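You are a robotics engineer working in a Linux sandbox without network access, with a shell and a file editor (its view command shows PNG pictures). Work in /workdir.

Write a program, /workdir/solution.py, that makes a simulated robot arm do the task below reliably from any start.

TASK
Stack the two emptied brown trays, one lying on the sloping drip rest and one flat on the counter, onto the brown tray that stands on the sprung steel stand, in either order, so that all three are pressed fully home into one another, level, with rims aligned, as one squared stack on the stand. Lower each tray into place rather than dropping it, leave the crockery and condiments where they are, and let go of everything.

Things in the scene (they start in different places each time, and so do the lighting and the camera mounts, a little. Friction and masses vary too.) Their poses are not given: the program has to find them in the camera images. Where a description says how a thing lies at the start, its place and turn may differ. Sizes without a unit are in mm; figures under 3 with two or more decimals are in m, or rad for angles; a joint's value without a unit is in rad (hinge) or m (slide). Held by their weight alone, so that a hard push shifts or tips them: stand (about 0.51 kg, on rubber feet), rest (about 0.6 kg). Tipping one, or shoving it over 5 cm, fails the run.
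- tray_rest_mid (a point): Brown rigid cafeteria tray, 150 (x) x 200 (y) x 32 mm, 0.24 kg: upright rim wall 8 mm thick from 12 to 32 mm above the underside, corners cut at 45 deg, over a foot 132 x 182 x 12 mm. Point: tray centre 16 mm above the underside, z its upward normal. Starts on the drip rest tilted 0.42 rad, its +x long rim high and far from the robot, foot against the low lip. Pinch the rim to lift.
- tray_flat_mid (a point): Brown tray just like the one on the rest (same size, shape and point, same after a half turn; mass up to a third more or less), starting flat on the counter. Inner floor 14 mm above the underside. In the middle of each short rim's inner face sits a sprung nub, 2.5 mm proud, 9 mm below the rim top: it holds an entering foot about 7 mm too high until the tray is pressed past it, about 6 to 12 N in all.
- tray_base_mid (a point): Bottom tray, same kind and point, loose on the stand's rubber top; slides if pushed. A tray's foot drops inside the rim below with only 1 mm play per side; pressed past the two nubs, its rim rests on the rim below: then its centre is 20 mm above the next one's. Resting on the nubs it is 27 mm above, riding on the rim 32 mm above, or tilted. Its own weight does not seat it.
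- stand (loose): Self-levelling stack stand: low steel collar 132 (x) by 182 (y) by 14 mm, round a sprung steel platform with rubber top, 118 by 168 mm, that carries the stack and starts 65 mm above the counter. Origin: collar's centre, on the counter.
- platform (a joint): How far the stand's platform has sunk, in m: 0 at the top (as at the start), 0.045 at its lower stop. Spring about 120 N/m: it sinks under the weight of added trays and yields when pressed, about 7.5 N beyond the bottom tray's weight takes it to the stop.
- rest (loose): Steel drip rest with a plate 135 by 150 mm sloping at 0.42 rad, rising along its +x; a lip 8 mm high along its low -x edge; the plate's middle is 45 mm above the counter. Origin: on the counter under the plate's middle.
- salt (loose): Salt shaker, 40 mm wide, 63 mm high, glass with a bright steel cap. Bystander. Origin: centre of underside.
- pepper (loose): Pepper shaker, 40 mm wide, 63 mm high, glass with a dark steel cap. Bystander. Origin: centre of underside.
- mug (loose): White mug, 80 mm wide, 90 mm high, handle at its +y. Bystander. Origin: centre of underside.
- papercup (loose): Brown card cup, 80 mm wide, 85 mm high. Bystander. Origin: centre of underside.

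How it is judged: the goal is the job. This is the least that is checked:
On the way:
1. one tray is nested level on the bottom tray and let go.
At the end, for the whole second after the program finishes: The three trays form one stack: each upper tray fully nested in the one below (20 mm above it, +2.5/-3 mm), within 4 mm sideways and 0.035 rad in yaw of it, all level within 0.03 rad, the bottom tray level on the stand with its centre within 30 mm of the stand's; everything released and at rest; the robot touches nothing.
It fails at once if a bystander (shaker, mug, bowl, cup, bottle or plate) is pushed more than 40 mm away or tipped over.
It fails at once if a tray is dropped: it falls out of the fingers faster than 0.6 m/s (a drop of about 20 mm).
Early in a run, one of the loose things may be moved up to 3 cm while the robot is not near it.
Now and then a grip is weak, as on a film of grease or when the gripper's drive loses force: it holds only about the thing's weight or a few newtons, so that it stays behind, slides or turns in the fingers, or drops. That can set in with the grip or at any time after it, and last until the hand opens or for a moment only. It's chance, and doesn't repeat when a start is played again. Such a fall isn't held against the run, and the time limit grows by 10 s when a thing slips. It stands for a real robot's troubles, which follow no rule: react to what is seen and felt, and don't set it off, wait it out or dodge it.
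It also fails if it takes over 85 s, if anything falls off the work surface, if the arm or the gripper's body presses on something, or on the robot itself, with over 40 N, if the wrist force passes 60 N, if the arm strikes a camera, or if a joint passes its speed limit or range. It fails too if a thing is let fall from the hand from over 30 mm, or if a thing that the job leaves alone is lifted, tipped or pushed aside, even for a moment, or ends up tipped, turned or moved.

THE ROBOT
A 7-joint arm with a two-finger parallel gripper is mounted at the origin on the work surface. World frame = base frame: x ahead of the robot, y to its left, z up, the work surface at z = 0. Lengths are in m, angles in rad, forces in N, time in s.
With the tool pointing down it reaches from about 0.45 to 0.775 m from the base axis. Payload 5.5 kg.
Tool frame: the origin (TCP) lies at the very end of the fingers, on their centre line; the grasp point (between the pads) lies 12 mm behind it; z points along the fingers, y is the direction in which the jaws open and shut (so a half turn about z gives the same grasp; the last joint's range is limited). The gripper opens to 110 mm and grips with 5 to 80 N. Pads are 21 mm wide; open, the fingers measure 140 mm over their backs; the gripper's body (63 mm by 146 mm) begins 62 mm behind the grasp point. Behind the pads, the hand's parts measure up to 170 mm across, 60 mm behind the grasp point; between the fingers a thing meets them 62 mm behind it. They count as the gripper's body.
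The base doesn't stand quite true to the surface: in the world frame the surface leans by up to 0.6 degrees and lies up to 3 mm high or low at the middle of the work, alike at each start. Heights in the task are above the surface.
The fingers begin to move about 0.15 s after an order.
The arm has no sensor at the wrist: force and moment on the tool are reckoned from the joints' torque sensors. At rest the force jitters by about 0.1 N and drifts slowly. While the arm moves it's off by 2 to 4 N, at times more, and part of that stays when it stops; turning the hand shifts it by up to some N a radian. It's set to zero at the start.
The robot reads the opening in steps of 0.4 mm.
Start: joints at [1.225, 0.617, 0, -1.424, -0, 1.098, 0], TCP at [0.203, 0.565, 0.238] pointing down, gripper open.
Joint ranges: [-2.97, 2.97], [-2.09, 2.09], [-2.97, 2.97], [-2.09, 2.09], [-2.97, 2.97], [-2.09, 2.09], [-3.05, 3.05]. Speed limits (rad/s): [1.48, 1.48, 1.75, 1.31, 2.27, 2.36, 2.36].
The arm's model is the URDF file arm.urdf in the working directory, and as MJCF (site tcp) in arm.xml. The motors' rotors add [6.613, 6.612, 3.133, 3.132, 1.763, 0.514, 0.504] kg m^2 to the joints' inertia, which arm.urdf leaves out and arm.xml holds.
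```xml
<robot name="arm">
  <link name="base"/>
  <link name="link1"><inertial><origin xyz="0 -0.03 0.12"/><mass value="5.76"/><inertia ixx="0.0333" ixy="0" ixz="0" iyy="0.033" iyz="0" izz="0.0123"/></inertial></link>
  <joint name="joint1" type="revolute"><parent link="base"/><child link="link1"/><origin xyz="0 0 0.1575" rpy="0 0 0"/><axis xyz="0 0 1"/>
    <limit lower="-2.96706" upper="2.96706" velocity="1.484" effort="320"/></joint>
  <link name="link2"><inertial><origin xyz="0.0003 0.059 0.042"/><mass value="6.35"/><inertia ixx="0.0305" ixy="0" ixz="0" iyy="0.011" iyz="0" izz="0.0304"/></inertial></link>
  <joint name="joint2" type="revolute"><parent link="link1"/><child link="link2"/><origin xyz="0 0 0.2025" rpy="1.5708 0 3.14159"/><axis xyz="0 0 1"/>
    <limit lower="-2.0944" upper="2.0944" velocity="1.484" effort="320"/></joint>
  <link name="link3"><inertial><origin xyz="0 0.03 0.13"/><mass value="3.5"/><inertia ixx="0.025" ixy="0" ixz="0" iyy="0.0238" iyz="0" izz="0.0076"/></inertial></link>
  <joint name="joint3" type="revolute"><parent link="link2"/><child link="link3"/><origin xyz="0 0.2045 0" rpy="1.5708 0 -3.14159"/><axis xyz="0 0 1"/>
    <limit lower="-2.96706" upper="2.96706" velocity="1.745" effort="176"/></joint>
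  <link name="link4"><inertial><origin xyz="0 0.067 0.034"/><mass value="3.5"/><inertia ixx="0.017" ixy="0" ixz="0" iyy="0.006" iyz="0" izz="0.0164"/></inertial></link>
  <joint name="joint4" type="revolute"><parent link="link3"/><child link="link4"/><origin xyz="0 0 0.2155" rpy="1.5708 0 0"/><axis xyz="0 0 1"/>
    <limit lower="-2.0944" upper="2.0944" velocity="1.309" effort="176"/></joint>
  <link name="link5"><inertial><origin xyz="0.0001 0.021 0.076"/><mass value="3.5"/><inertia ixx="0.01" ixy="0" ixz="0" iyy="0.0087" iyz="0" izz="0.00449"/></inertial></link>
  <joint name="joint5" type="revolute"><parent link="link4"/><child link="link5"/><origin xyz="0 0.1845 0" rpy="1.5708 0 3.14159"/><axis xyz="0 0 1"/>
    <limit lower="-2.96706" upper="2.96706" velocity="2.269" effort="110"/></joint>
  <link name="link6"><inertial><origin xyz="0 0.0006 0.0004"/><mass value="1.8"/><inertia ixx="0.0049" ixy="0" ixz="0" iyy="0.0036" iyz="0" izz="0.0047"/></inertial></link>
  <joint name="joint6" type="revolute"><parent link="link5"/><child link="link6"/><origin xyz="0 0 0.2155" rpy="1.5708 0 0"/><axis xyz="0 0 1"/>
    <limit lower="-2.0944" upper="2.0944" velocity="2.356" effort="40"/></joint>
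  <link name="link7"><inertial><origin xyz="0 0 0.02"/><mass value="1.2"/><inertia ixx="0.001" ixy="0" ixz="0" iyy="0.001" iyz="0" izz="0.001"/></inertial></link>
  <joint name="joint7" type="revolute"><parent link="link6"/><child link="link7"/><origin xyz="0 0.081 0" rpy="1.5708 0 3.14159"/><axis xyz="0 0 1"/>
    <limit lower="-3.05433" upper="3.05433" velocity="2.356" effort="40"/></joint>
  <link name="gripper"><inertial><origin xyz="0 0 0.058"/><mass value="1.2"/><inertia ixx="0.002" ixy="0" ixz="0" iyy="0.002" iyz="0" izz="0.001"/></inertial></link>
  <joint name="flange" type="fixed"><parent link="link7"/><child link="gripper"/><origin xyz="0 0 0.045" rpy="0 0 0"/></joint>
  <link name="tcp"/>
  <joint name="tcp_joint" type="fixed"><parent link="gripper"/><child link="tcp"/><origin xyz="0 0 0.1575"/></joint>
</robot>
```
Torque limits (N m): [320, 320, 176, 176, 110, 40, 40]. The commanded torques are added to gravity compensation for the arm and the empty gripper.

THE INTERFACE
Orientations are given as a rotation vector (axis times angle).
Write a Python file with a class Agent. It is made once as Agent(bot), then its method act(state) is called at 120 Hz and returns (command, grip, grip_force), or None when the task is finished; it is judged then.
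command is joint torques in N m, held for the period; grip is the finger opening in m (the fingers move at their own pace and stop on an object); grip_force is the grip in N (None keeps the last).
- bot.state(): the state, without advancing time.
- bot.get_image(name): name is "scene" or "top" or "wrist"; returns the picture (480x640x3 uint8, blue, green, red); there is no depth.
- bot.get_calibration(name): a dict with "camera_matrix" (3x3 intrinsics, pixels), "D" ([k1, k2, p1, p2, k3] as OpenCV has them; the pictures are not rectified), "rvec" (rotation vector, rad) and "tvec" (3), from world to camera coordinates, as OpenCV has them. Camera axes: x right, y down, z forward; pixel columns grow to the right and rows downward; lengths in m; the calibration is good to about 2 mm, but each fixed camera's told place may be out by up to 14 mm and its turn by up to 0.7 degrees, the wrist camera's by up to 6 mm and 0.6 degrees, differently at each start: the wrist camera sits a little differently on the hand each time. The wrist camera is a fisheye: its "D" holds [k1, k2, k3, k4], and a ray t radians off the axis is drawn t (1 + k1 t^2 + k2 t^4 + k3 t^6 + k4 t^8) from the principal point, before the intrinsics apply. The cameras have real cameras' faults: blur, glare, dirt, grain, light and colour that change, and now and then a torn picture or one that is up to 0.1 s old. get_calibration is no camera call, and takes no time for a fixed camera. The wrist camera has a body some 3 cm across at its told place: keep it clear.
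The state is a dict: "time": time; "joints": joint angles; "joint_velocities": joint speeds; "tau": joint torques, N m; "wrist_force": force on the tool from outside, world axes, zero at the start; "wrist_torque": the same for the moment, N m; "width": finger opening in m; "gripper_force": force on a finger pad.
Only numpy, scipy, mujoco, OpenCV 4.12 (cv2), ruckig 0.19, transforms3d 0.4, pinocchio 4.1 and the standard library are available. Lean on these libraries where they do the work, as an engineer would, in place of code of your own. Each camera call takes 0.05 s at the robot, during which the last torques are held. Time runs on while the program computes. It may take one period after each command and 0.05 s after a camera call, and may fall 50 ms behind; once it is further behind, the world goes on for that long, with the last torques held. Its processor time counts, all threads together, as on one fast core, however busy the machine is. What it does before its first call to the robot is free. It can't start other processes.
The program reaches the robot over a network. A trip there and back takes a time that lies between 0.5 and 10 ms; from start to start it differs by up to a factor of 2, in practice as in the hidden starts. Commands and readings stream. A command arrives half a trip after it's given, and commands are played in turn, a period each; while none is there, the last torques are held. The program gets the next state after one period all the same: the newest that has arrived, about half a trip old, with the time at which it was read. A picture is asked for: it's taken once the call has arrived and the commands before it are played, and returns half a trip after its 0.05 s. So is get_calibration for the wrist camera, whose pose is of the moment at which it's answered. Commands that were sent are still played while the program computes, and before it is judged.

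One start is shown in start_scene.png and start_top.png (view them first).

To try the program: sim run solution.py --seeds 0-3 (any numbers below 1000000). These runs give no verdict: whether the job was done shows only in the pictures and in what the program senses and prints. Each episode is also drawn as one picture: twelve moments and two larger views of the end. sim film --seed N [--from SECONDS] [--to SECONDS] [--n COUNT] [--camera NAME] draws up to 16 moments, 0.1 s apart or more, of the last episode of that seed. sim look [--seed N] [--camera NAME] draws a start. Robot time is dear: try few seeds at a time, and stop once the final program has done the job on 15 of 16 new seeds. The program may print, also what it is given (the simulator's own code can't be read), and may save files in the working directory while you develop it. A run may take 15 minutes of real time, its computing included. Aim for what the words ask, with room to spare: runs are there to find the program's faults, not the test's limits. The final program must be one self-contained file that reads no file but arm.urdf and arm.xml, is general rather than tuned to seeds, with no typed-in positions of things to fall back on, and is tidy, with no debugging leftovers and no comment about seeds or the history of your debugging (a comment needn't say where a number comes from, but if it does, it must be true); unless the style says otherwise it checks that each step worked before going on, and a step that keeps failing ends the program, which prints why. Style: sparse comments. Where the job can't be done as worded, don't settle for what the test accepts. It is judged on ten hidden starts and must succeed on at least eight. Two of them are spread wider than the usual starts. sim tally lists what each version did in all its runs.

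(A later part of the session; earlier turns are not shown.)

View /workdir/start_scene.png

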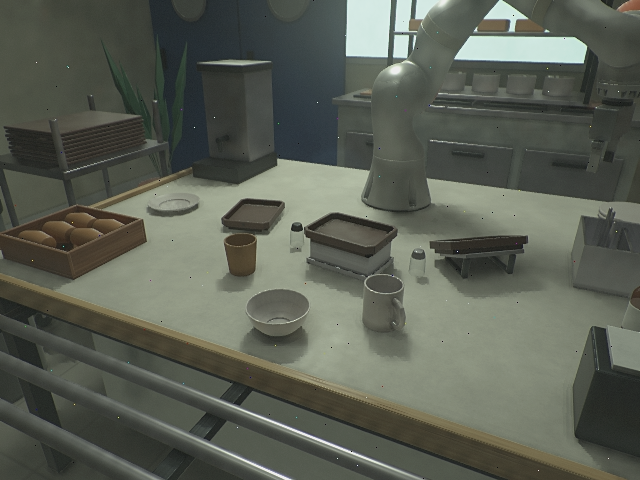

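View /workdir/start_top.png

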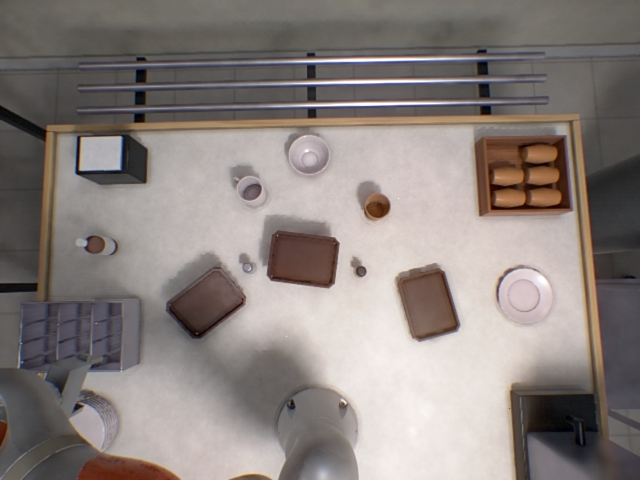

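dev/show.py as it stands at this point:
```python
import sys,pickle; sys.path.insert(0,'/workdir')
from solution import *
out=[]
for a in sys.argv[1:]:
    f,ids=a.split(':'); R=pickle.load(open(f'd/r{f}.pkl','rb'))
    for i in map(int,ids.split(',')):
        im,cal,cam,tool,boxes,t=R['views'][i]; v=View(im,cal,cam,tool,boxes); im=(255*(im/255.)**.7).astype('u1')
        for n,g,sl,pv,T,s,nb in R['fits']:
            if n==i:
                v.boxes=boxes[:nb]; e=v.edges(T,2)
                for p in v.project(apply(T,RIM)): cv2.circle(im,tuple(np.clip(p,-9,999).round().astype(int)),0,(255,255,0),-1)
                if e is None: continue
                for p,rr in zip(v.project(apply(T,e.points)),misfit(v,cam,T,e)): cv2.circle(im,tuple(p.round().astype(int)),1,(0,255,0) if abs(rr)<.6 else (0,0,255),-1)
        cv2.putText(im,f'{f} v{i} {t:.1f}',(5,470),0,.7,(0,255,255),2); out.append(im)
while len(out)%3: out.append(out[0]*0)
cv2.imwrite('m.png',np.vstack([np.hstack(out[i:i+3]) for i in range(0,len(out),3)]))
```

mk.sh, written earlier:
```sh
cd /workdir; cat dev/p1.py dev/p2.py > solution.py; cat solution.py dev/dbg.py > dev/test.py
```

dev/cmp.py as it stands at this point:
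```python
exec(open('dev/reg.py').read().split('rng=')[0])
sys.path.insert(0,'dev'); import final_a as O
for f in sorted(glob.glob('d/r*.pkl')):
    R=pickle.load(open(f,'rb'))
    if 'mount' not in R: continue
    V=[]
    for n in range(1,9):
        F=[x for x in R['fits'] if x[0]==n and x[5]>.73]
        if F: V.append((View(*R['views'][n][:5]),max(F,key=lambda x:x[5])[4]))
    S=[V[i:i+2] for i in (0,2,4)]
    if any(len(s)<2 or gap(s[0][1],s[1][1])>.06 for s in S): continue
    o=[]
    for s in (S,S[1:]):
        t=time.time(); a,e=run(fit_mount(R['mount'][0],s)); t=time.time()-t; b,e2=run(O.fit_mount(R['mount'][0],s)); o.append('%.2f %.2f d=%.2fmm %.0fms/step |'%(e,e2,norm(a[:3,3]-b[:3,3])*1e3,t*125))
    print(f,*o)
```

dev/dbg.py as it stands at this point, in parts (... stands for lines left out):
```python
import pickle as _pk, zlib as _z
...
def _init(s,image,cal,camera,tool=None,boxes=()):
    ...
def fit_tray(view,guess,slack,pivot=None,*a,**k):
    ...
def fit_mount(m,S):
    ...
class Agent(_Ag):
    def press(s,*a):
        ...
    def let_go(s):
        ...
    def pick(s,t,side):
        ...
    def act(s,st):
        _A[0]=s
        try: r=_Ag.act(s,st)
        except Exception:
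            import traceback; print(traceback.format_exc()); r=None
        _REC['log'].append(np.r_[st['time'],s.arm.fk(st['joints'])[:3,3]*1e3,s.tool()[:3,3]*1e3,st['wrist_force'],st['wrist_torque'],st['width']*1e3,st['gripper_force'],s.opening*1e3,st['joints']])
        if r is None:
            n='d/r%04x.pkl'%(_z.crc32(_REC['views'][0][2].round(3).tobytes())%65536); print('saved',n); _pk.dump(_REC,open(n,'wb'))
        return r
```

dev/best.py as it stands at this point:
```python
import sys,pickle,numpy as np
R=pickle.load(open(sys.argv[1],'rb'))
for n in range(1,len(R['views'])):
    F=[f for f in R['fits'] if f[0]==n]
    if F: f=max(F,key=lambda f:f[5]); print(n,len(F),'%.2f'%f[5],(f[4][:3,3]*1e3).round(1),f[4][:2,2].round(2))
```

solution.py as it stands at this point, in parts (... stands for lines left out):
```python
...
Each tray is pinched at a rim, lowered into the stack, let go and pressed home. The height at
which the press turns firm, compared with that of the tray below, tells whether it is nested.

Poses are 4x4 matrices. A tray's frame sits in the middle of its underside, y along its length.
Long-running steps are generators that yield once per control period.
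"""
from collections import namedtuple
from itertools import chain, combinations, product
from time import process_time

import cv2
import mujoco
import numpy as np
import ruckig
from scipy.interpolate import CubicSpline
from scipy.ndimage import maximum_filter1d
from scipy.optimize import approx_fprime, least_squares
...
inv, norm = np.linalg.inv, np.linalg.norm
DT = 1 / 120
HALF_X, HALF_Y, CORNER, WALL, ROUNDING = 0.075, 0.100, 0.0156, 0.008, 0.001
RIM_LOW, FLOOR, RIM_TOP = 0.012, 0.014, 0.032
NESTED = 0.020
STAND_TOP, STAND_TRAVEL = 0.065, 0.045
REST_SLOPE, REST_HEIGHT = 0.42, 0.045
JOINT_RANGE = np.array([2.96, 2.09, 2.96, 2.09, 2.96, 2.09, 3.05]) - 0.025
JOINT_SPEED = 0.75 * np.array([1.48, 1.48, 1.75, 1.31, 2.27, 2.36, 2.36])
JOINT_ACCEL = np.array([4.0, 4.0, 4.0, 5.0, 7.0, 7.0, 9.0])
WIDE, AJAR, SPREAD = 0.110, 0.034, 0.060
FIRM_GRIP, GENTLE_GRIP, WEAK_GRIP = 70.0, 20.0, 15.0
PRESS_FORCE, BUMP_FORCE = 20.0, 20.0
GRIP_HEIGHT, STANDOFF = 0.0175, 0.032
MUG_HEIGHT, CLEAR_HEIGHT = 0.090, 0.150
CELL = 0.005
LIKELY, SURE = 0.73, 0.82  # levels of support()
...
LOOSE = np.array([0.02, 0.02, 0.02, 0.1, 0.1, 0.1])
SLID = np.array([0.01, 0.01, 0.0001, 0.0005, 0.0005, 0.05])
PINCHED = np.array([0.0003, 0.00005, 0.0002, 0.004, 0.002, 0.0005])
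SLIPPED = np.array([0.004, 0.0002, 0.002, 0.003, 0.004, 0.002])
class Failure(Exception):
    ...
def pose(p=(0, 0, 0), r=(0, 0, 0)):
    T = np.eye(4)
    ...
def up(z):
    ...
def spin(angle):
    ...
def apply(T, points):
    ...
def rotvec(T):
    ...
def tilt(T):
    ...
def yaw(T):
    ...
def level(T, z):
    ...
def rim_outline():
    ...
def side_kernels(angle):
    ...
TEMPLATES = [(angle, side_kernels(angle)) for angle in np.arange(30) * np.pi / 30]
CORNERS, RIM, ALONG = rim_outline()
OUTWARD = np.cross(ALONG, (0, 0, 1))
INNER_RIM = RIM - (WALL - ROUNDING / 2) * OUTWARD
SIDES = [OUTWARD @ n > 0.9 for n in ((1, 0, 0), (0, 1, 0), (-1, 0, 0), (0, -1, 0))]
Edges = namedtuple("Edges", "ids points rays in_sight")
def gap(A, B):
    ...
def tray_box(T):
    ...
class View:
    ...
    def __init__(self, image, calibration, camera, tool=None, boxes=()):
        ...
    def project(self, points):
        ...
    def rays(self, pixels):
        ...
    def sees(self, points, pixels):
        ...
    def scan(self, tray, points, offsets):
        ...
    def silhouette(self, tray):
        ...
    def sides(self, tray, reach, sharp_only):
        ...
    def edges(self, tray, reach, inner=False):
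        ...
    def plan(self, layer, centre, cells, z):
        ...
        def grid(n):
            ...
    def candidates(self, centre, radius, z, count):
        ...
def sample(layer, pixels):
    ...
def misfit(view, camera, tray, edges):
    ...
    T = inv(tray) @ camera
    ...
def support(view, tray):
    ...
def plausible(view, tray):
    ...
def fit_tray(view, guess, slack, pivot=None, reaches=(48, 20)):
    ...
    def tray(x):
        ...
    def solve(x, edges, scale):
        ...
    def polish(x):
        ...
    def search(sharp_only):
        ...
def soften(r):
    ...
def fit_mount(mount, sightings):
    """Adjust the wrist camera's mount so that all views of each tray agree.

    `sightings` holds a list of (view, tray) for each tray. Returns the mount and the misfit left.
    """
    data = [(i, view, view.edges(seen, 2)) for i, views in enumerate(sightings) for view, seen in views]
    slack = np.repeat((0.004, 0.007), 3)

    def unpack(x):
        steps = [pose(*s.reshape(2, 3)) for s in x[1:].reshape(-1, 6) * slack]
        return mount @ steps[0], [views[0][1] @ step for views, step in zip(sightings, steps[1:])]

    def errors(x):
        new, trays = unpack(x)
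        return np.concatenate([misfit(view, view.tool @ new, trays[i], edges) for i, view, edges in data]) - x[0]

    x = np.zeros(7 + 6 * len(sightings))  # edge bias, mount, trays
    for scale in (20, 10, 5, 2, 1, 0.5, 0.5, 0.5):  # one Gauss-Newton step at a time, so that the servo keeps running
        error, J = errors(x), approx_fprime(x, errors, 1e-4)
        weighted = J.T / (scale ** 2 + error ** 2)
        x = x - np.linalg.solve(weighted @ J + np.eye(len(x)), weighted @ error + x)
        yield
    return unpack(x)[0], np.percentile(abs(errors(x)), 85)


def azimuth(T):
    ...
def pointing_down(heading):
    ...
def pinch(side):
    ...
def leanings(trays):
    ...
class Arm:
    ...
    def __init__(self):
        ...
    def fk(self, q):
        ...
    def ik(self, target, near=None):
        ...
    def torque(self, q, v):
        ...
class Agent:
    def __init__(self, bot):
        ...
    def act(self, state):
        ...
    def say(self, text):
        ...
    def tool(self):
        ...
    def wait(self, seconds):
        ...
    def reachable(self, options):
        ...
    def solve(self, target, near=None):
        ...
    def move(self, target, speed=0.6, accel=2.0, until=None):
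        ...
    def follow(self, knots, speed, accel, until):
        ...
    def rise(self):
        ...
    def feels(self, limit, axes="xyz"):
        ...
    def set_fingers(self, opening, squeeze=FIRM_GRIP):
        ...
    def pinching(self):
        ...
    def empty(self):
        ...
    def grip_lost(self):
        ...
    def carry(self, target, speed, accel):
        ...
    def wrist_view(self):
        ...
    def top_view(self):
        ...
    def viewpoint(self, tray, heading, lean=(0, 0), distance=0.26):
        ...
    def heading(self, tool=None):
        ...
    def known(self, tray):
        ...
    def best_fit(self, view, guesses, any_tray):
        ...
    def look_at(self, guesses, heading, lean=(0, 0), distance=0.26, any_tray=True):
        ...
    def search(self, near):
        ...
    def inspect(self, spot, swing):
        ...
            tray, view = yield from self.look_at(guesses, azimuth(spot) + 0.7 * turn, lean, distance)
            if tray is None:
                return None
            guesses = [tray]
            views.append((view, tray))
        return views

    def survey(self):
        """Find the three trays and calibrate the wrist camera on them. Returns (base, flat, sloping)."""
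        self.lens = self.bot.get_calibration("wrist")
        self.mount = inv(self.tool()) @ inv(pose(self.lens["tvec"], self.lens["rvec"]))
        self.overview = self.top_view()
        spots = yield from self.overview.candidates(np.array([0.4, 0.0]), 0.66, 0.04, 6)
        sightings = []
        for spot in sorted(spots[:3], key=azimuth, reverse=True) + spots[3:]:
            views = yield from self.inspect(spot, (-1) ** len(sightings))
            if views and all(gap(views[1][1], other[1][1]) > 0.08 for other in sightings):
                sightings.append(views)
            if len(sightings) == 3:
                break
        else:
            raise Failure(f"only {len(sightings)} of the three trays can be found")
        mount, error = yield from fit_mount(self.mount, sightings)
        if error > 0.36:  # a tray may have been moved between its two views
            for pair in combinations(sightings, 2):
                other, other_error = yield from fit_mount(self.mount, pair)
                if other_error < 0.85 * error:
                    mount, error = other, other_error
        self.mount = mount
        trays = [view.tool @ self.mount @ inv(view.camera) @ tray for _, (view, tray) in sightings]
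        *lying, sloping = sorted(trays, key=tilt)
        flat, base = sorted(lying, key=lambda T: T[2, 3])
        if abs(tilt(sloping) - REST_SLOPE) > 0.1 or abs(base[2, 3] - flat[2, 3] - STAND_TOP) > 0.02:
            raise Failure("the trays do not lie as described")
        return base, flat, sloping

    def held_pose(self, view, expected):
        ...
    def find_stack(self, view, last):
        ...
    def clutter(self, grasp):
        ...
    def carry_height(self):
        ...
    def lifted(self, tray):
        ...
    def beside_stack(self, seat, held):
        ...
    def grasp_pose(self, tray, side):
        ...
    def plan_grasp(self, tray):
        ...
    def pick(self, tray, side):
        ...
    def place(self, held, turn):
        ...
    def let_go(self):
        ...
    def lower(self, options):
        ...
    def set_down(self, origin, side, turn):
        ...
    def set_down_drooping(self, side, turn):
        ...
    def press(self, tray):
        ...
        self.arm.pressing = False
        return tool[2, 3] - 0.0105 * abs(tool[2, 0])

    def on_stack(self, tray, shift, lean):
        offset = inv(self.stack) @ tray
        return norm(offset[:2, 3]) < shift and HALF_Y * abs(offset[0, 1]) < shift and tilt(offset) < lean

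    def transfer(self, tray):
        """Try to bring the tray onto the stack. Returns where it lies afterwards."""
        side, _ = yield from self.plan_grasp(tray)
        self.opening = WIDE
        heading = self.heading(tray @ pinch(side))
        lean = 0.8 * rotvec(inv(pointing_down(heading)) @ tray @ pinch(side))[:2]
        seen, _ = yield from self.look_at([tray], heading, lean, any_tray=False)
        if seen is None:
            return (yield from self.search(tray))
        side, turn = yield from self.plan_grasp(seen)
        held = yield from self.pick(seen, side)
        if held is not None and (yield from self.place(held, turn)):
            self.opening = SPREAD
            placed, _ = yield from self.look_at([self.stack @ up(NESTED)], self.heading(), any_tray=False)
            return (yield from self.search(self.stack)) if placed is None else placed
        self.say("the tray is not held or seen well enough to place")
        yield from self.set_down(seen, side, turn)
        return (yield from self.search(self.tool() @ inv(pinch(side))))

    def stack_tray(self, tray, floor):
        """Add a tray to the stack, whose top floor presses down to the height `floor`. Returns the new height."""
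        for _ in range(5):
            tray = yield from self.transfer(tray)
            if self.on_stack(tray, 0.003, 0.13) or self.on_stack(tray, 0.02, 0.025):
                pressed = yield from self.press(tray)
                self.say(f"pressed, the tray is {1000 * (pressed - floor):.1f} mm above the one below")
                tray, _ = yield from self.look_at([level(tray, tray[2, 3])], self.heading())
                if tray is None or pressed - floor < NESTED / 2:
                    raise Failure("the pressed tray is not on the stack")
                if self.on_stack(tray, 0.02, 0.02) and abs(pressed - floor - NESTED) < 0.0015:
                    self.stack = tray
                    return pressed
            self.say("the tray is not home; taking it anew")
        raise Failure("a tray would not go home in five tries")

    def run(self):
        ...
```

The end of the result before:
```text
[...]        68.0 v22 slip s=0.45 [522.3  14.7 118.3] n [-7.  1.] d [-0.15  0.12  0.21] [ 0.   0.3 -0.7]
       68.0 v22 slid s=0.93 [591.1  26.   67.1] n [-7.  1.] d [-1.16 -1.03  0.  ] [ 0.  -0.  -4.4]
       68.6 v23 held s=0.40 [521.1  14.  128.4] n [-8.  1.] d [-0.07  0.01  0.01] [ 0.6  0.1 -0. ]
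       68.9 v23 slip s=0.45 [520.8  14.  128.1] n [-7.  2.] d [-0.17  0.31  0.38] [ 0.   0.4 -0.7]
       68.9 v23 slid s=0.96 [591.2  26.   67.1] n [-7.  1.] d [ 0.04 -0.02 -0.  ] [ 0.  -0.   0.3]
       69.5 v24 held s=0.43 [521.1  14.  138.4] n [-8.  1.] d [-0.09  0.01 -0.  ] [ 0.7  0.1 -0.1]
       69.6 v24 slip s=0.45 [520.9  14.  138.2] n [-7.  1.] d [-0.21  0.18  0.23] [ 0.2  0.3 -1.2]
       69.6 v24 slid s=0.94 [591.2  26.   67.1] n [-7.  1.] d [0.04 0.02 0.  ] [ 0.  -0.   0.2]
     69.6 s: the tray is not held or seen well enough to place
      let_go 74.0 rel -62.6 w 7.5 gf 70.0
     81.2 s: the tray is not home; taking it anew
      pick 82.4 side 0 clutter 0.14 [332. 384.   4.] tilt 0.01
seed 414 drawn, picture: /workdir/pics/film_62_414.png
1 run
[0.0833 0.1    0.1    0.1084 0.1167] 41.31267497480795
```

```bash
cd /workdir; python3 dev/best.py d/reb44.pkl; python3 dev/show.py eb44:1,2,3,4,5,6
```

View /workdir/m.png

```text
1 1 0.87 [356.1 364.1   3.6] [-0.  0.]
2 3 0.82 [331.6 385.2   2.8] [ 0.01 -0.  ]
3 1 0.88 [590.1  29.1  66.7] [ 0.01 -0.  ]
4 1 0.91 [589.4  25.   65.5] [-0. -0.]
5 8 0.73 [ 385.1 -267.6   45.3] [-0.39  0.04]
6 1 0.89 [ 387.5 -264.3   44.9] [-0.4   0.03]
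```

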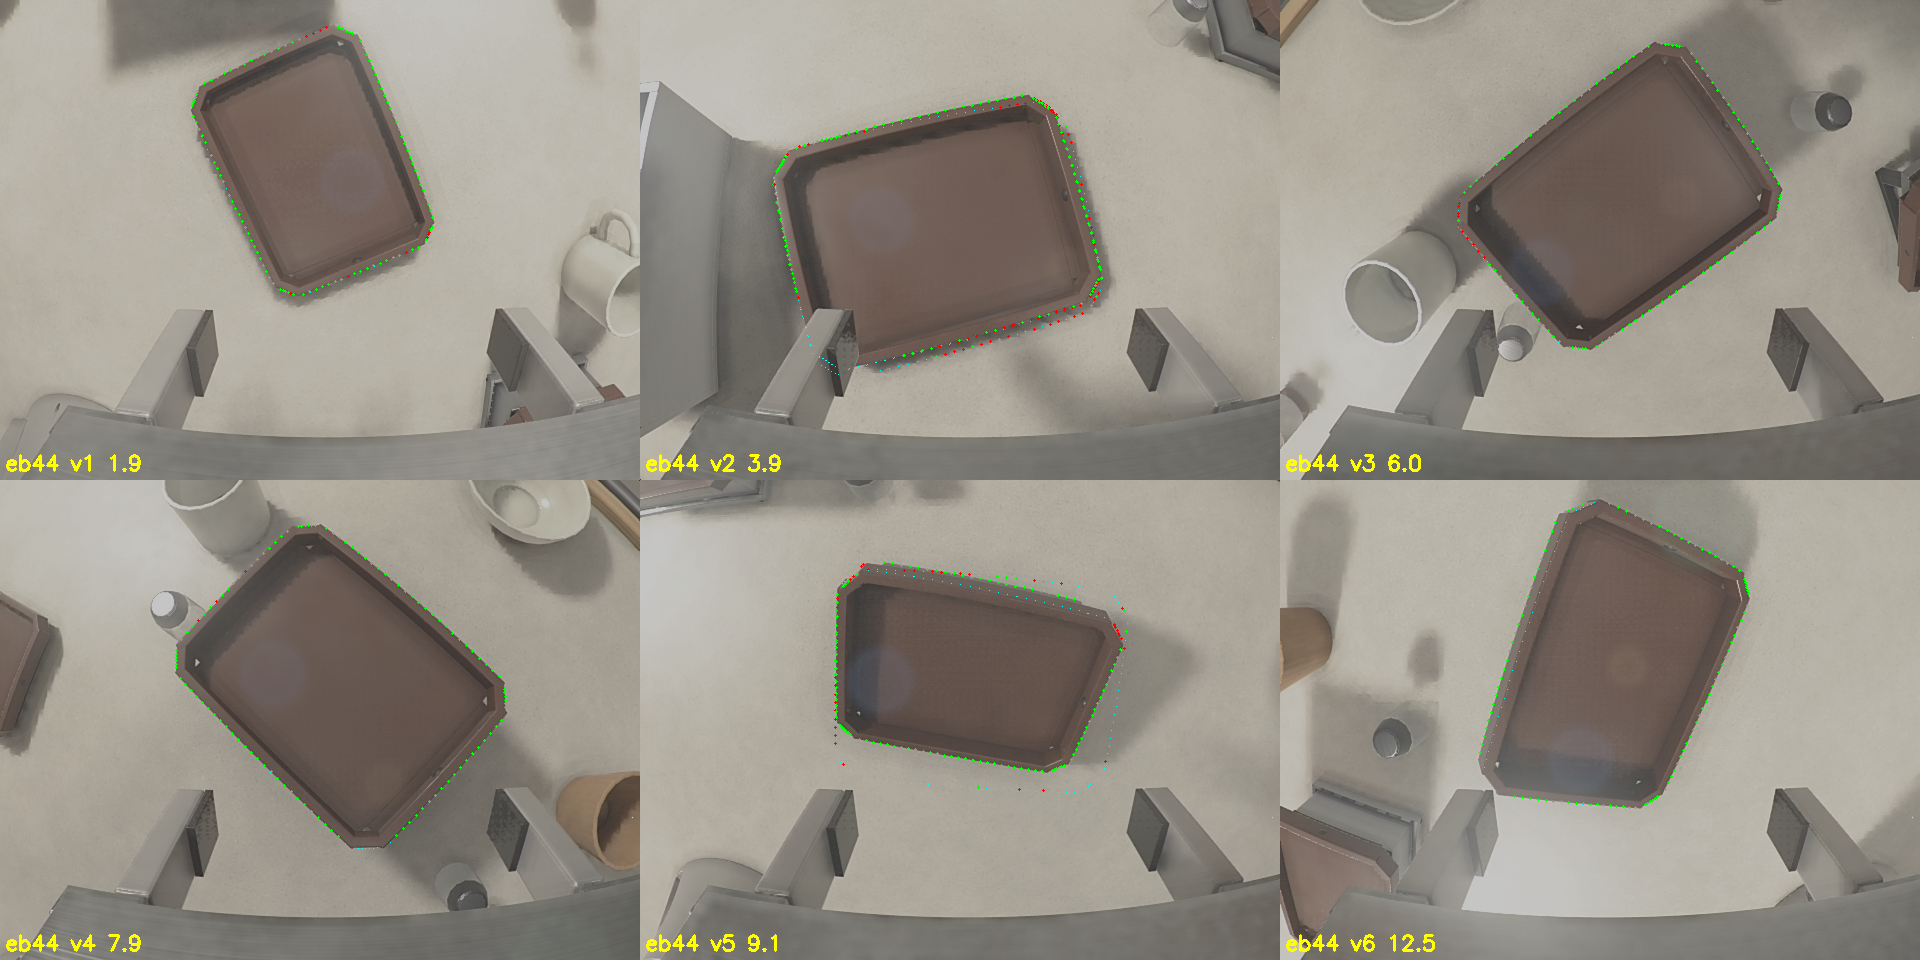

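```bash
cd /workdir; python3 - <<'E'
exec(open('dev/ed.py').read())
p1.rep("    slack = np.repeat((0.004, 0.007), 3)\n","    # The rim's lower edges are left out: the rest's plate can show just beyond them.\n    upper = np.concatenate([edges.points[:, 2] > RIM_LOW for _, _, edges in data])\n    slack = np.repeat((0.004, 0.007), 3)\n")
p1.rep("for i, view, edges in data]) - x[0]","for i, view, edges in data])[upper] - x[0]")
p1.rep("    for scale in (20, 10, 5, 2, 1, 0.5, 0.5, 0.5):  # one Gauss-Newton step at a time, so that the servo keeps running","    for scale in (20, 10, 5, 2, 1, *[0.5] * 6):  # one Gauss-Newton step at a time, so that the servo keeps running")
p2.cut("        mount, error = yield from fit_mount","        trays = [view.tool","        yield from self.calibrate(sightings)\n")
p2.rep("    def survey(",'''    def calibrate(self, sightings):
        """Settle the camera's mount. A tray whose two views disagree may have moved, and is inspected again."""
        for may_retry in (True, False):
            mount, error = yield from fit_mount(self.mount, sightings)
            if error < 0.36:
                break
            odd = None
            for i in range(3):
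                other, other_error = yield from fit_mount(self.mount, sightings[:i] + sightings[i + 1:])
                if other_error < 0.85 * error:
                    mount, error, odd = other, other_error, i
            if odd is None or not may_retry:
                break
            sightings[odd] = (yield from self.inspect(sightings[odd][1][1], 1)) or sightings[odd]
        if error > 1:
            raise Failure("the wrist camera's views do not agree")
        self.mount = mount

    def survey(''')
p1.rep("chain, combinations, product","chain, product")
E
sh dev/mk.sh; awk 'length>120{print FNR}' solution.py; OMP_NUM_THREADS=1 python3 dev/cmp.py; sim run dev/test.py --seeds 414; python3 dev/best.py d/reb44.pkl; python3 -c "
import pickle,numpy as np
L=np.array(pickle.load(open('d/reb44.pkl','rb'))['log']); print(np.sort(np.diff(L[:,0]))[-5:], abs(L[:,1:4]-L[:,4:7]).max())"
```

```text
d/r0652.pkl 0.25 0.27 d=0.38mm 13ms/step | 0.20 0.23 d=0.67mm 8ms/step |
d/r06e0.pkl 2.11 2.62 d=2.54mm 14ms/step | 0.24 0.23 d=1.35mm 7ms/step |
d/r1168.pkl 0.24 0.27 d=0.39mm 13ms/step | 0.25 0.25 d=0.00mm 7ms/step |
d/r29b1.pkl 0.27 0.31 d=0.73mm 14ms/step | 0.28 0.28 d=0.00mm 8ms/step |
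d/r82d1.pkl 2.93 4.41 d=1.56mm 13ms/step | 0.26 0.33 d=1.27mm 7ms/step |
d/r9461.pkl 0.38 0.36 d=0.17mm 13ms/step | 0.40 0.40 d=0.29mm 7ms/step |
d/rd870.pkl 0.21 0.23 d=0.49mm 15ms/step | 0.18 0.21 d=0.79mm 7ms/step |
d/rd9b1.pkl 0.24 0.25 d=0.16mm 14ms/step | 0.26 0.26 d=0.00mm 7ms/step |
d/rda63.pkl 0.27 0.27 d=0.26mm 15ms/step | 0.31 0.31 d=0.00mm 8ms/step |
d/rda8d.pkl 0.25 0.24 d=0.28mm 14ms/step | 0.26 0.26 d=0.00mm 7ms/step |
d/re0e1.pkl 0.29 0.29 d=0.13mm 12ms/step | 0.29 0.29 d=0.00mm 7ms/step |
d/re2ef.pkl 0.24 0.24 d=0.16mm 13ms/step | 0.22 0.22 d=0.17mm 7ms/step |
d/reb44.pkl 6.65 2.13 d=0.85mm 15ms/step | 0.28 0.38 d=0.94mm 7ms/step |
d/rec4c.pkl 0.30 0.31 d=1.02mm 14ms/step | 0.28 0.29 d=1.42mm 7ms/step |
d/rf878.pkl 0.26 0.31 d=0.63mm 13ms/step | 0.27 0.34 d=2.67mm 7ms/step |
seed 414: ran (66.41 s)
  peaks (forces smoothed over 0.04 s; joint_speed as a share of its limit): {'wrist_N': 20.42, 'joint_speed': 0.75}
  printed:
      mount [ 2.48 -2.87 -0.91] [ 1.22 -5.15 -1.98] 6.68 [array([332., 385.,   3.]), array([589.,  25.,  66.]), array([ 388., -264.,   45.])]
      mount [ 2.5  -2.96 -0.99] [ 0.84 -5.18 -1.69] 0.27 [array([589.,  25.,  66.]), array([ 388., -264.,   45.])]
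      mount [ 1.75 -5.06  6.66] [ 2.07 -3.88 -2.16] 17.43 [array([332., 385.,   3.]), array([ 388., -264.,   45.])]
      mount [ 1.88 -2.8  -0.05] [ 1.55 -3.54 -1.29] 21.12 [array([332., 385.,   3.]), array([589.,  25.,  66.])]
      mount [ 2.37 -2.4  -1.27] [ 2.39 -4.41 -3.46] 0.36 [array([331., 385.,   3.]), array([589.,  25.,  66.]), array([ 388., -264.,   45.])]
      press 72.5 [-0.  0.  0.] [0. 0. 0.]
      pick 27.8 side 0 clutter 0.07 [335. 384.   4.] tilt 0.01
       31.1 v11 held s=0.62 [334.6 384.5 119.2] n [-5. -1.] d [-0.21  0.09  0.16] [ 5.1  0.9 -0.1]
       31.4 v11 slip s=0.78 [334.3 384.5 118.6] n [0. 0.] d [-0.23  0.35  1.1 ] [-0.1  0.3  0.7]
       33.1 v12 held s=0.65 [522.5  14.1 119.2] n [-5. -4.] d [-0.14  0.    0.01] [ 0.3  0.2 -0.2]
       33.4 v12 slip s=0.68 [522.6  14.1 119.2] n [-5. -4.] d [-0.31 -0.11 -0.03] [-0.  -0.  -2.1]
       33.4 v12 slid s=0.95 [592.1  26.2  67.4] n [-5. -4.] d [-0.35 -0.25  0.  ] [ 0.  -0.  -0.6]
      let_go 35.9 rel 16.3 w 7.5 gf 70.0
      press 92.5 [-0.22 -0.18 11.45] [2. 9. 1.]
     40.9 s: pressed, the tray is 20.0 mm above the one below
      pick 43.2 side 0 clutter 0.00 [ 388. -268.   45.] tilt 0.42
     46.3 s: the tray is not held or seen well enough to place
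      let_go 46.3 rel 13.2 w 0.4 gf 0.0
     49.6 s: the tray is not home; taking it anew
      pick 50.7 side 0 clutter 0.00 [ 386. -268.   45.] tilt 0.42
       54.8 v18 held s=0.54 [ 386.6 -267.6  124.2] n [-15.   3.] d [-0.09  0.1   0.29] [15.4  1.  -0.7]
       55.1 v18 slip s=0.82 [ 386.5 -267.2  121.7] n [-3. -1.] d [-0.48  0.    3.6 ] [ 2.8 -1.2 -2.1]
       56.5 v19 held s=0.74 [521.9  13.7 125.6] n [-1. -5.] d [0.08 0.03 0.02] [0.2 0.  0. ]
       56.8 v19 slid s=0.81 [591.9  26.   78.9] n [-0. -5.] d [ 0.03  0.06 -0.  ] [-0.   0.  -0.3]
      let_go 59.2 rel 20.0 w 7.5 gf 69.8
      press 112.4 [-0.08 -0.4  18.85] [-3.  7. -4.]
     64.2 s: pressed, the tray is 19.9 mm above the one below
     65.1 s: the stack is complete
    saved d/reb44.pkl
seed 414 drawn, picture: /workdir/pics/film_63_414.png
1 run
1 1 0.88 [356.1 364.1   3.6] [-0.  0.]
2 6 0.82 [331.6 385.1   2.8] [ 0.01 -0.  ]
3 1 0.89 [590.2  29.2  66.8] [ 0. -0.]
4 1 0.91 [589.4  25.   65.6] [-0. -0.]
5 8 0.73 [ 385.1 -267.6   45.3] [-0.39  0.04]
6 1 0.89 [ 387.5 -264.3   44.9] [-0.4   0.03]
7 8 0.80 [334.2 380.7   4. ] [-0. -0.]
8 1 0.87 [331.4 384.7   3.3] [0.01 0.  ]
9 1 0.88 [592.4  26.4  67.4] [-0.01 -0.  ]
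10 1 0.83 [334.7 384.3   4.2] [ 0.   -0.01]
11 2 0.78 [334.3 384.5 118.6] [0. 0.]
12 3 0.95 [592.1  26.2  67.4] [-0.01 -0.  ]
13 1 0.88 [591.8  26.   78.9] [ 0.   -0.01]
14 1 0.86 [591.9  26.   78.9] [-0.   -0.01]
15 1 0.89 [ 387.6 -267.9   44.9] [-0.41  0.03]
16 2 0.93 [ 386.5 -267.8   44.3] [-0.41  0.04]
17 1 0.89 [ 386.4 -267.6   44.9] [-0.41  0.03]
18 2 0.82 [ 386.5 -267.2  121.7] [-0. -0.]
19 2 0.81 [591.9  26.   78.9] [-0.   -0.01]
20 1 0.89 [591.8  25.5  97.8] [ 0.01 -0.  ]
21 1 0.88 [591.8  25.5  97.7] [ 0.01 -0.  ]
[0.0666 0.0667 0.0667 0.0667 0.0667] 1.3140119429740906
```

```bash
cd /workdir; cat > dev/cmp2.py <<'E'
exec(open('dev/reg.py').read().split('rng=')[0])
sys.path.insert(0,'dev'); import final_a as O
A=[]
for f in sorted(glob.glob('d/r*.pkl')):
    R=pickle.load(open(f,'rb'))
    if 'mount' not in R: continue
    V=[]
    for n in range(1,len(R['views'])):
        F=[x for x in R['fits'] if x[0]==n and x[5]>.73 and x[2][2]>.01]
        if F: v=View(*R['views'][n][:5]); V.append((v,run(fit_tray(v,max(F,key=lambda x:x[5])[4],LOOSE,None,()))[0]))
    S=[V[i:i+2] for i in (0,2,4)]; H=[x[0] for x in R['fits'] if x[2][1]<1e-4]
    if not H or any(len(s)<2 or gap(s[0][1],s[1][1])>.06 for s in S): continue
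    o=[]
    for s in (S,S[1:]):
      for fm in (fit_mount,O.fit_mount):
        m,e=run(fm(R['mount'][0],s)); P=lambda a:a[0].tool@m@inv(a[0].camera)@a[1]@up(.032)
        d=[min(norm((P(a)-P(q[1]))[:2,3]) for q in S) for a in V[6:8]]; d=[x for x in d if x<.01]
        im,cal,cam,tool,b,t=R['views'][H[0]]; T,sc=run(fit_tray(View(im,cal,tool@m,tool,b),tool@inv(pinch(0)),SLIPPED*[1,10,1,1,1,2],tool))
        o.append((max(d)*1e3,abs((inv(tool)@T@pinch(0))[1,3])*1e3) if e<.6 else (np.nan,np.nan))
    A.append(o); print(f,np.array(o).ravel())
print('new3 old3 new2 old2',np.nanmean(A,0).ravel(),np.nanmax(A,0).ravel())
E
OMP_NUM_THREADS=1 python3 dev/cmp2.py
```

```text
d/r0652.pkl [0.32 0.11 0.26 0.03 0.39 0.17 0.37 0.  ]
d/r06e0.pkl [ nan  nan  nan  nan 0.39 0.7  0.59 0.06]
d/r1168.pkl [0.25 0.06 0.14 0.01 0.17 0.04 0.17 0.04]
d/r29b1.pkl [0.43 0.09 0.75 0.03 0.47 0.46 0.47 0.46]
d/r82d1.pkl [ nan  nan  nan  nan 0.44 0.34 0.55 0.7 ]
d/r9461.pkl [0.34 0.59 0.4  0.59 0.09 0.7  0.14 0.56]
d/rd870.pkl [0.06 0.12 0.06 0.05 0.17 0.14 0.18 0.17]
d/rd9b1.pkl [0.33 0.55 0.35 0.58 0.34 0.61 0.34 0.61]
d/rda63.pkl [0.24 0.   0.18 0.05 0.26 0.03 0.26 0.03]
d/rda8d.pkl [0.12 0.04 0.12 0.14 0.12 0.03 0.12 0.03]
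d/re0e1.pkl [0.16 0.01 0.16 0.   0.27 0.16 0.27 0.16]
d/re2ef.pkl [0.45 0.08 0.39 0.21 0.27 0.11 0.36 0.28]
d/reb44.pkl [ nan  nan  nan  nan 0.36 0.42 0.5  0.88]
d/rec4c.pkl [0.32 0.75 0.42 0.34 0.34 0.93 0.38 0.34]
d/rf878.pkl [0.36 0.1  0.23 0.07 0.3  0.03 0.63 0.67]
new3 old3 new2 old2 [0.28 0.21 0.29 0.18 0.29 0.32 0.35 0.33] [0.45 0.75 0.75 0.59 0.47 0.93 0.63 0.88]
```

```bash
cd /workdir; md5sum solution.py; for s in 500-503 504-507 508-511 512-515; do sim run solution.py --seeds $s | grep -v -e drawn -e printed | sed 's/peaks (.*limit)//' | tee o.txt; grep -qi stopped o.txt && break; done
```

```text
a5072710d97c9bca0076fd854c9cea7c  solution.py
seed 500: ran (58.87 s)
  : {'wrist_N': 21.44, 'joint_speed': 0.75}
     41.4 s: pressed, the tray is 20.0 mm above the one below
     56.7 s: pressed, the tray is 20.0 mm above the one below
     57.6 s: the stack is complete
seed 501: ran (51.61 s)
  : {'wrist_N': 21.58, 'joint_speed': 0.75}
     32.4 s: pressed, the tray is 20.0 mm above the one below
     49.5 s: pressed, the tray is 20.0 mm above the one below
     50.3 s: the stack is complete
seed 502: ran (52.82 s)
  : {'wrist_N': 20.55, 'joint_speed': 0.75}
     33.8 s: pressed, the tray is 20.0 mm above the one below
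     50.7 s: pressed, the tray is 20.0 mm above the one below
     51.5 s: the stack is complete
seed 503: ran (53.72 s)
  : {'wrist_N': 20.53, 'joint_speed': 0.75}
     35.7 s: pressed, the tray is 20.0 mm above the one below
     51.5 s: pressed, the tray is 20.0 mm above the one below
     52.4 s: the stack is complete
4 run
seed 504: ran (59.63 s)
  : {'wrist_N': 21.11, 'joint_speed': 0.75}
     41.4 s: pressed, the tray is 20.0 mm above the one below
     57.5 s: pressed, the tray is 19.8 mm above the one below
     58.3 s: the stack is complete
seed 505: ran (61.08 s)
  : {'wrist_N': 21.09, 'joint_speed': 0.75}
     35.7 s: pressed, the tray is 20.0 mm above the one below
     40.5 s: the tray is not held or seen well enough to place
     44.1 s: the tray is not home; taking it anew
     58.9 s: pressed, the tray is 20.2 mm above the one below
     59.8 s: the stack is complete
seed 506: ran (51.98 s, 0.05 s of it while the program computed)
  : {'wrist_N': 21.35, 'joint_speed': 0.75}
     34.1 s: pressed, the tray is 20.0 mm above the one below
     49.8 s: pressed, the tray is 20.0 mm above the one below
     50.7 s: the stack is complete
seed 507: ran (58.1 s)
  : {'wrist_N': 20.8, 'joint_speed': 0.75}
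     39.5 s: pressed, the tray is 20.0 mm above the one below
     55.9 s: pressed, the tray is 19.9 mm above the one below
     56.8 s: the stack is complete
4 run
seed 508: ran (52.23 s)
  : {'wrist_N': 20.68, 'joint_speed': 0.75}
     33.8 s: pressed, the tray is 20.0 mm above the one below
     50.1 s: pressed, the tray is 20.0 mm above the one below
     50.9 s: the stack is complete
seed 509: ran (54.13 s)
  : {'wrist_N': 20.38, 'joint_speed': 0.75}
     35.7 s: pressed, the tray is 20.0 mm above the one below
     52.0 s: pressed, the tray is 20.0 mm above the one below
     52.8 s: the stack is complete
seed 510: ran (48.98 s, 0.05 s of it while the program computed)
  : {'wrist_N': 20.29, 'joint_speed': 0.75}
     31.9 s: pressed, the tray is 20.0 mm above the one below
     46.8 s: pressed, the tray is 20.3 mm above the one below
     47.7 s: the stack is complete
seed 511: ran (88.18 s)
  : {'wrist_N': 21.08, 'joint_speed': 0.75}
     32.4 s: pressed, the tray is 20.0 mm above the one below
     33.3 s: the tray is not home; taking it anew
     46.2 s: pressed, the tray is 20.0 mm above the one below
     47.0 s: the tray is not home; taking it anew
     60.3 s: pressed, the tray is 20.0 mm above the one below
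     61.2 s: the tray is not home; taking it anew
     74.5 s: pressed, the tray is 20.0 mm above the one below
     75.3 s: the tray is not home; taking it anew
     78.7 s: the tray is not held or seen well enough to place
     86.0 s: pressed, the tray is 20.0 mm above the one below
     86.9 s: the tray is not home; taking it anew
    Stopped at 86.9 s: a tray would not go home in five tries
4 run
```

```bash
cd /workdir; cp pics/film_*_511.png m1.png; sed "s/try: r=_Ag.act(s,st)/try: r=_Ag.act(s,st) if st['time']<35 else None/" dev/test.py > dev/test_short.py; sim run dev/test_short.py --seeds 511 | tee o.txt; n=$(grep -o 'd/r....' o.txt | cut -c4-); sed -i 's/\[:2,2\].round(2)/[:2,2].round(3)/' dev/best.py; python3 dev/best.py d/r$n.pkl; python3 dev/show.py $n:7,8,9,10,11,12
```

View /workdir/m.png

```text
seed 511: ran (36.3 s)
  peaks (forces smoothed over 0.04 s; joint_speed as a share of its limit): {'wrist_N': 20.28, 'joint_speed': 0.75}
  printed:
      mount [ 1.39 -3.13 -1.9 ] [-2.38 -3.39  1.51] 0.34 [array([404., 358.,  68.]), array([450.,  43.,  47.]), array([ 482., -331.,   -1.])]
      press 74.6 [ 0.  0. -0.] [0. 0. 0.]
      pick 18.6 side 0 clutter 0.00 [ 483. -334.    1.] tilt 0.00
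       22.0 v9 held s=0.69 [ 481.9 -334.2  121.2] n [-3.  5.] d [0.62 0.11 0.14] [ 5.8  0.7 -0.8]
       22.3 v9 slip s=0.78 [ 481.9 -334.1  120.9] n [-1.  1.] d [0.49 0.16 0.7 ] [ 1.7 -0.7 -2.5]
       24.6 v10 held s=0.69 [338.8 335.2 122.1] n [ 6. -2.] d [-0.03  0.06  0.06] [ 0.8  0.5 -0.1]
       24.9 v10 slip s=0.73 [338.6 335.2 122. ] n [ 7. -3.] d [0.03 0.24 0.26] [ 0.3 -0.3  0.8]
       25.0 v10 slid s=0.84 [406.5 358.1  69.5] n [ 7. -2.] d [ 0.44 -0.24  0.01] [ 0.1 -0.  -1.3]
      let_go 27.7 rel 11.5 w 7.5 gf 70.0
      press 94.5 [-0.03  0.47 16.18] [  5. -33.  -0.]
     33.3 s: pressed, the tray is 20.0 mm above the one below
     34.1 s: the tray is not home; taking it anew
      pick 34.9 side 0 clutter 0.00 [406. 358.  86.] tilt 0.01
    saved d/r2ebc.pkl
seed 511 drawn, picture: /workdir/pics/film_76_511.png
1 run
1 1 0.91 [405.2 355.4  68.5] [-0.001 -0.007]
2 1 0.92 [403.6 358.4  67.9] [-0.     0.001]
3 1 0.85 [450.4  46.9  46.4] [-0.406 -0.051]
4 1 0.84 [450.   43.4  46.5] [-0.411 -0.054]
5 1 0.88 [ 4.801e+02 -3.339e+02 -2.000e-01] [0.005 0.012]
6 1 0.83 [ 482.3 -331.4   -1.4] [0.017 0.006]
7 1 0.90 [406.1 358.2  69.5] [ 0.007 -0.002]
8 1 0.87 [ 482.5 -333.8    0.9] [0.001 0.002]
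9 2 0.78 [ 481.9 -334.1  120.9] [-0.001  0.001]
10 3 0.84 [406.5 358.1  69.5] [ 0.007 -0.002]
11 1 0.89 [406.5 358.5  85.6] [-0.025 -0.013]
12 1 0.87 [406.6 358.5  85.7] [-0.028 -0.014]
13 1 0.86 [406.4 358.3  85.9] [-0.005 -0.003]
```

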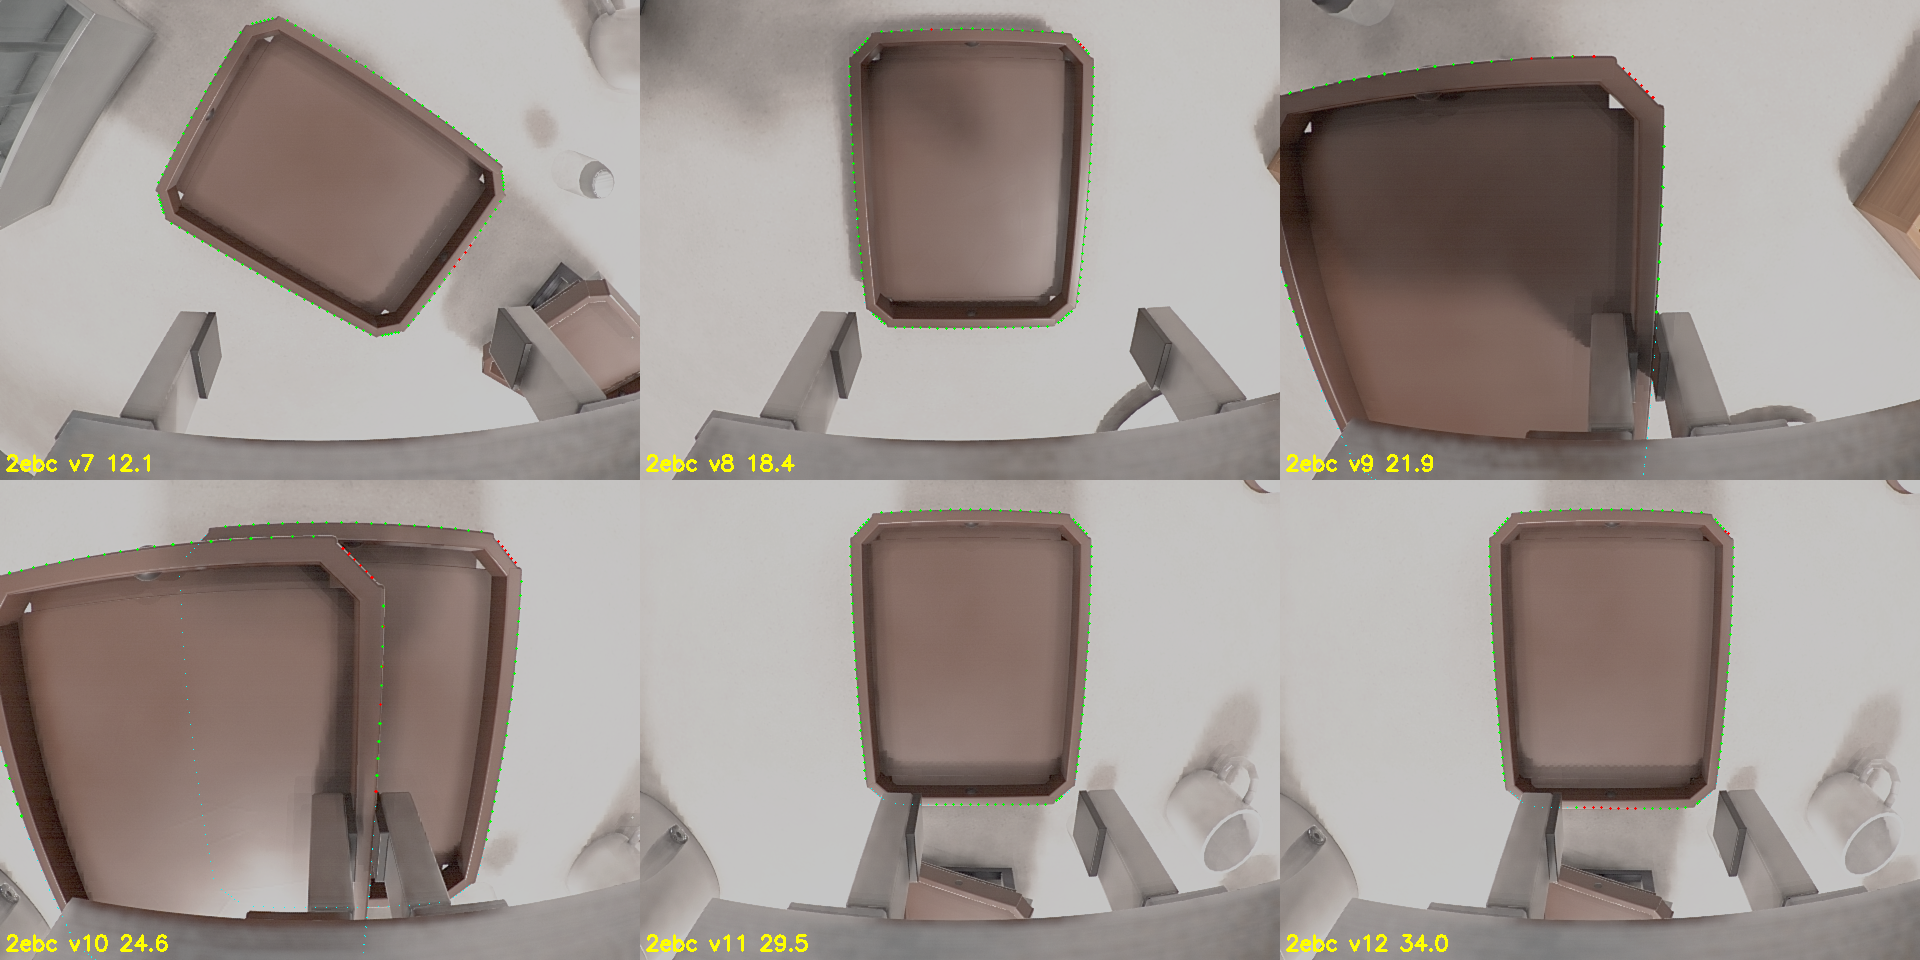

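```bash
cd /workdir; python3 - <<'E'
exec(open('dev/ed.py').read())
p2.cut("                tray, _ = yield from self.look_at([level(tray, tray[2, 3])]","            self.say(\"the tray is not home",'''                if pressed - floor < NESTED / 2:
                    raise Failure("the added tray is not on the stack")
                nested = abs(pressed - floor - NESTED) < 0.0015
                tray, square = yield from self.check_square(tray, (0, 0.8, -0.8) if nested else (0,))
                if nested and square:
                    self.stack = tray
                    return pressed
''')
p2.rep("    def transfer(",'''    def check_square(self, tray, turns):
        """Look at the pressed tray, from several sides if need be, as glare on a rim can feign a tilt."""
        self.opening = WIDE
        heading = self.heading()
        for turn in turns:
            seen, _ = yield from self.look_at([level(tray, tray[2, 3])], heading + turn)
            if seen is not None:
                tray = seen
                if self.on_stack(tray, 0.02, 0.02):
                    return tray, True
        return tray, False

    def transfer(''')
E
sh dev/mk.sh; md5sum solution.py; for s in 511 600-603 604-607 608-611 612-615; do sim run solution.py --seeds $s | grep -v -e drawn -e printed | sed 's/peaks (.*limit)//' | tee o.txt; grep -qi -e stopped -e error o.txt && break; done
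```

```text
2dc80f82953892e11590fce384f97a0e  solution.py
seed 511: ran (50.69 s)
  : {'wrist_N': 20.94, 'joint_speed': 0.75}
     33.3 s: pressed, the tray is 20.0 mm above the one below
     48.5 s: pressed, the tray is 19.9 mm above the one below
     49.4 s: the stack is complete
1 run
seed 600: ran (58.58 s)
  : {'wrist_N': 20.95, 'joint_speed': 0.75}
     31.6 s: pressed, the tray is 20.0 mm above the one below
     37.2 s: the tray is not held or seen well enough to place
     40.7 s: the tray is not home; taking it anew
     56.4 s: pressed, the tray is 20.1 mm above the one below
     57.3 s: the stack is complete
seed 601: ran (55.33 s)
  : {'wrist_N': 20.96, 'joint_speed': 0.75}
     37.0 s: pressed, the tray is 20.0 mm above the one below
     53.2 s: pressed, the tray is 20.0 mm above the one below
     54.0 s: the stack is complete
seed 602: ran (55.77 s)
  : {'wrist_N': 21.1, 'joint_speed': 0.75}
     37.7 s: pressed, the tray is 20.0 mm above the one below
     53.6 s: pressed, the tray is 20.1 mm above the one below
     54.5 s: the stack is complete
seed 603: ran (57.25 s)
  : {'wrist_N': 21.22, 'joint_speed': 0.75}
     39.4 s: pressed, the tray is 20.0 mm above the one below
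     55.1 s: pressed, the tray is 19.8 mm above the one below
     56.0 s: the stack is complete
4 run
seed 604: ran (49.99 s, 0.05 s of it while the program computed)
  : {'wrist_N': 22.05, 'joint_speed': 0.75}
     32.3 s: pressed, the tray is 20.0 mm above the one below
     47.9 s: pressed, the tray is 20.1 mm above the one below
     48.7 s: the stack is complete
seed 605: ran (49.97 s, 0.05 s of it while the program computed)
  : {'wrist_N': 20.58, 'joint_speed': 0.75}
     32.5 s: pressed, the tray is 20.0 mm above the one below
     47.8 s: pressed, the tray is 19.8 mm above the one below
     48.7 s: the stack is complete
seed 606: ran (49.04 s)
  : {'wrist_N': 21.46, 'joint_speed': 0.75}
     31.6 s: pressed, the tray is 20.0 mm above the one below
     46.9 s: pressed, the tray is 20.0 mm above the one below
     47.7 s: the stack is complete
seed 607: ran (67.11 s, 0.05 s of it while the program computed)
  : {'wrist_N': 21.51, 'joint_speed': 0.75}
     34.2 s: pressed, the tray is 20.0 mm above the one below
     51.1 s: pressed, the tray is 29.9 mm above the one below
     52.0 s: the tray is not home; taking it anew
     64.9 s: pressed, the tray is 20.1 mm above the one below
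     65.8 s: the stack is complete
4 run
seed 608: ran (62.98 s)
  : {'wrist_N': 20.41, 'joint_speed': 0.75}
     43.4 s: pressed, the tray is 20.0 mm above the one below
     60.8 s: pressed, the tray is 19.9 mm above the one below
     61.7 s: the stack is complete
seed 609: ran (48.47 s)
  : {'wrist_N': 20.92, 'joint_speed': 0.75}
     31.0 s: pressed, the tray is 20.0 mm above the one below
     46.3 s: pressed, the tray is 19.9 mm above the one below
     47.2 s: the stack is complete
seed 610: ran (57.93 s)
  : {'wrist_N': 20.15, 'joint_speed': 0.75}
     39.0 s: pressed, the tray is 20.0 mm above the one below
     55.8 s: pressed, the tray is 19.9 mm above the one below
     56.6 s: the stack is complete
seed 611: ran (66.18 s)
  : {'wrist_N': 21.63, 'joint_speed': 0.75}
     41.0 s: pressed, the tray is 20.0 mm above the one below
     46.1 s: the tray is not held or seen well enough to place
     49.8 s: the tray is not home; taking it anew
     64.0 s: pressed, the tray is 20.2 mm above the one below
     64.9 s: the stack is complete
4 run
seed 612: ran (48.98 s)
  : {'wrist_N': 21.1, 'joint_speed': 0.75}
     31.6 s: pressed, the tray is 20.0 mm above the one below
     46.8 s: pressed, the tray is 19.9 mm above the one below
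     47.7 s: the stack is complete
seed 613: ran (54.26 s)
  : {'wrist_N': 20.73, 'joint_speed': 0.75}
     32.5 s: pressed, the tray is 20.0 mm above the one below
     52.1 s: pressed, the tray is 20.1 mm above the one below
     53.0 s: the stack is complete
seed 614: ran (71.03 s)
  : {'wrist_N': 21.3, 'joint_speed': 0.75}
     33.6 s: pressed, the tray is 20.0 mm above the one below
     38.8 s: the tray is not held or seen well enough to place
     41.9 s: the tray is not home; taking it anew
     55.1 s: pressed, the tray is 29.8 mm above the one below
     55.9 s: the tray is not home; taking it anew
     68.9 s: pressed, the tray is 20.0 mm above the one below
     69.7 s: the stack is complete
seed 615: ran (51.04 s)
  : {'wrist_N': 21.96, 'joint_speed': 0.75}
     33.0 s: pressed, the tray is 20.0 mm above the one below
     48.9 s: pressed, the tray is 20.3 mm above the one below
     49.7 s: the stack is complete
4 run
```

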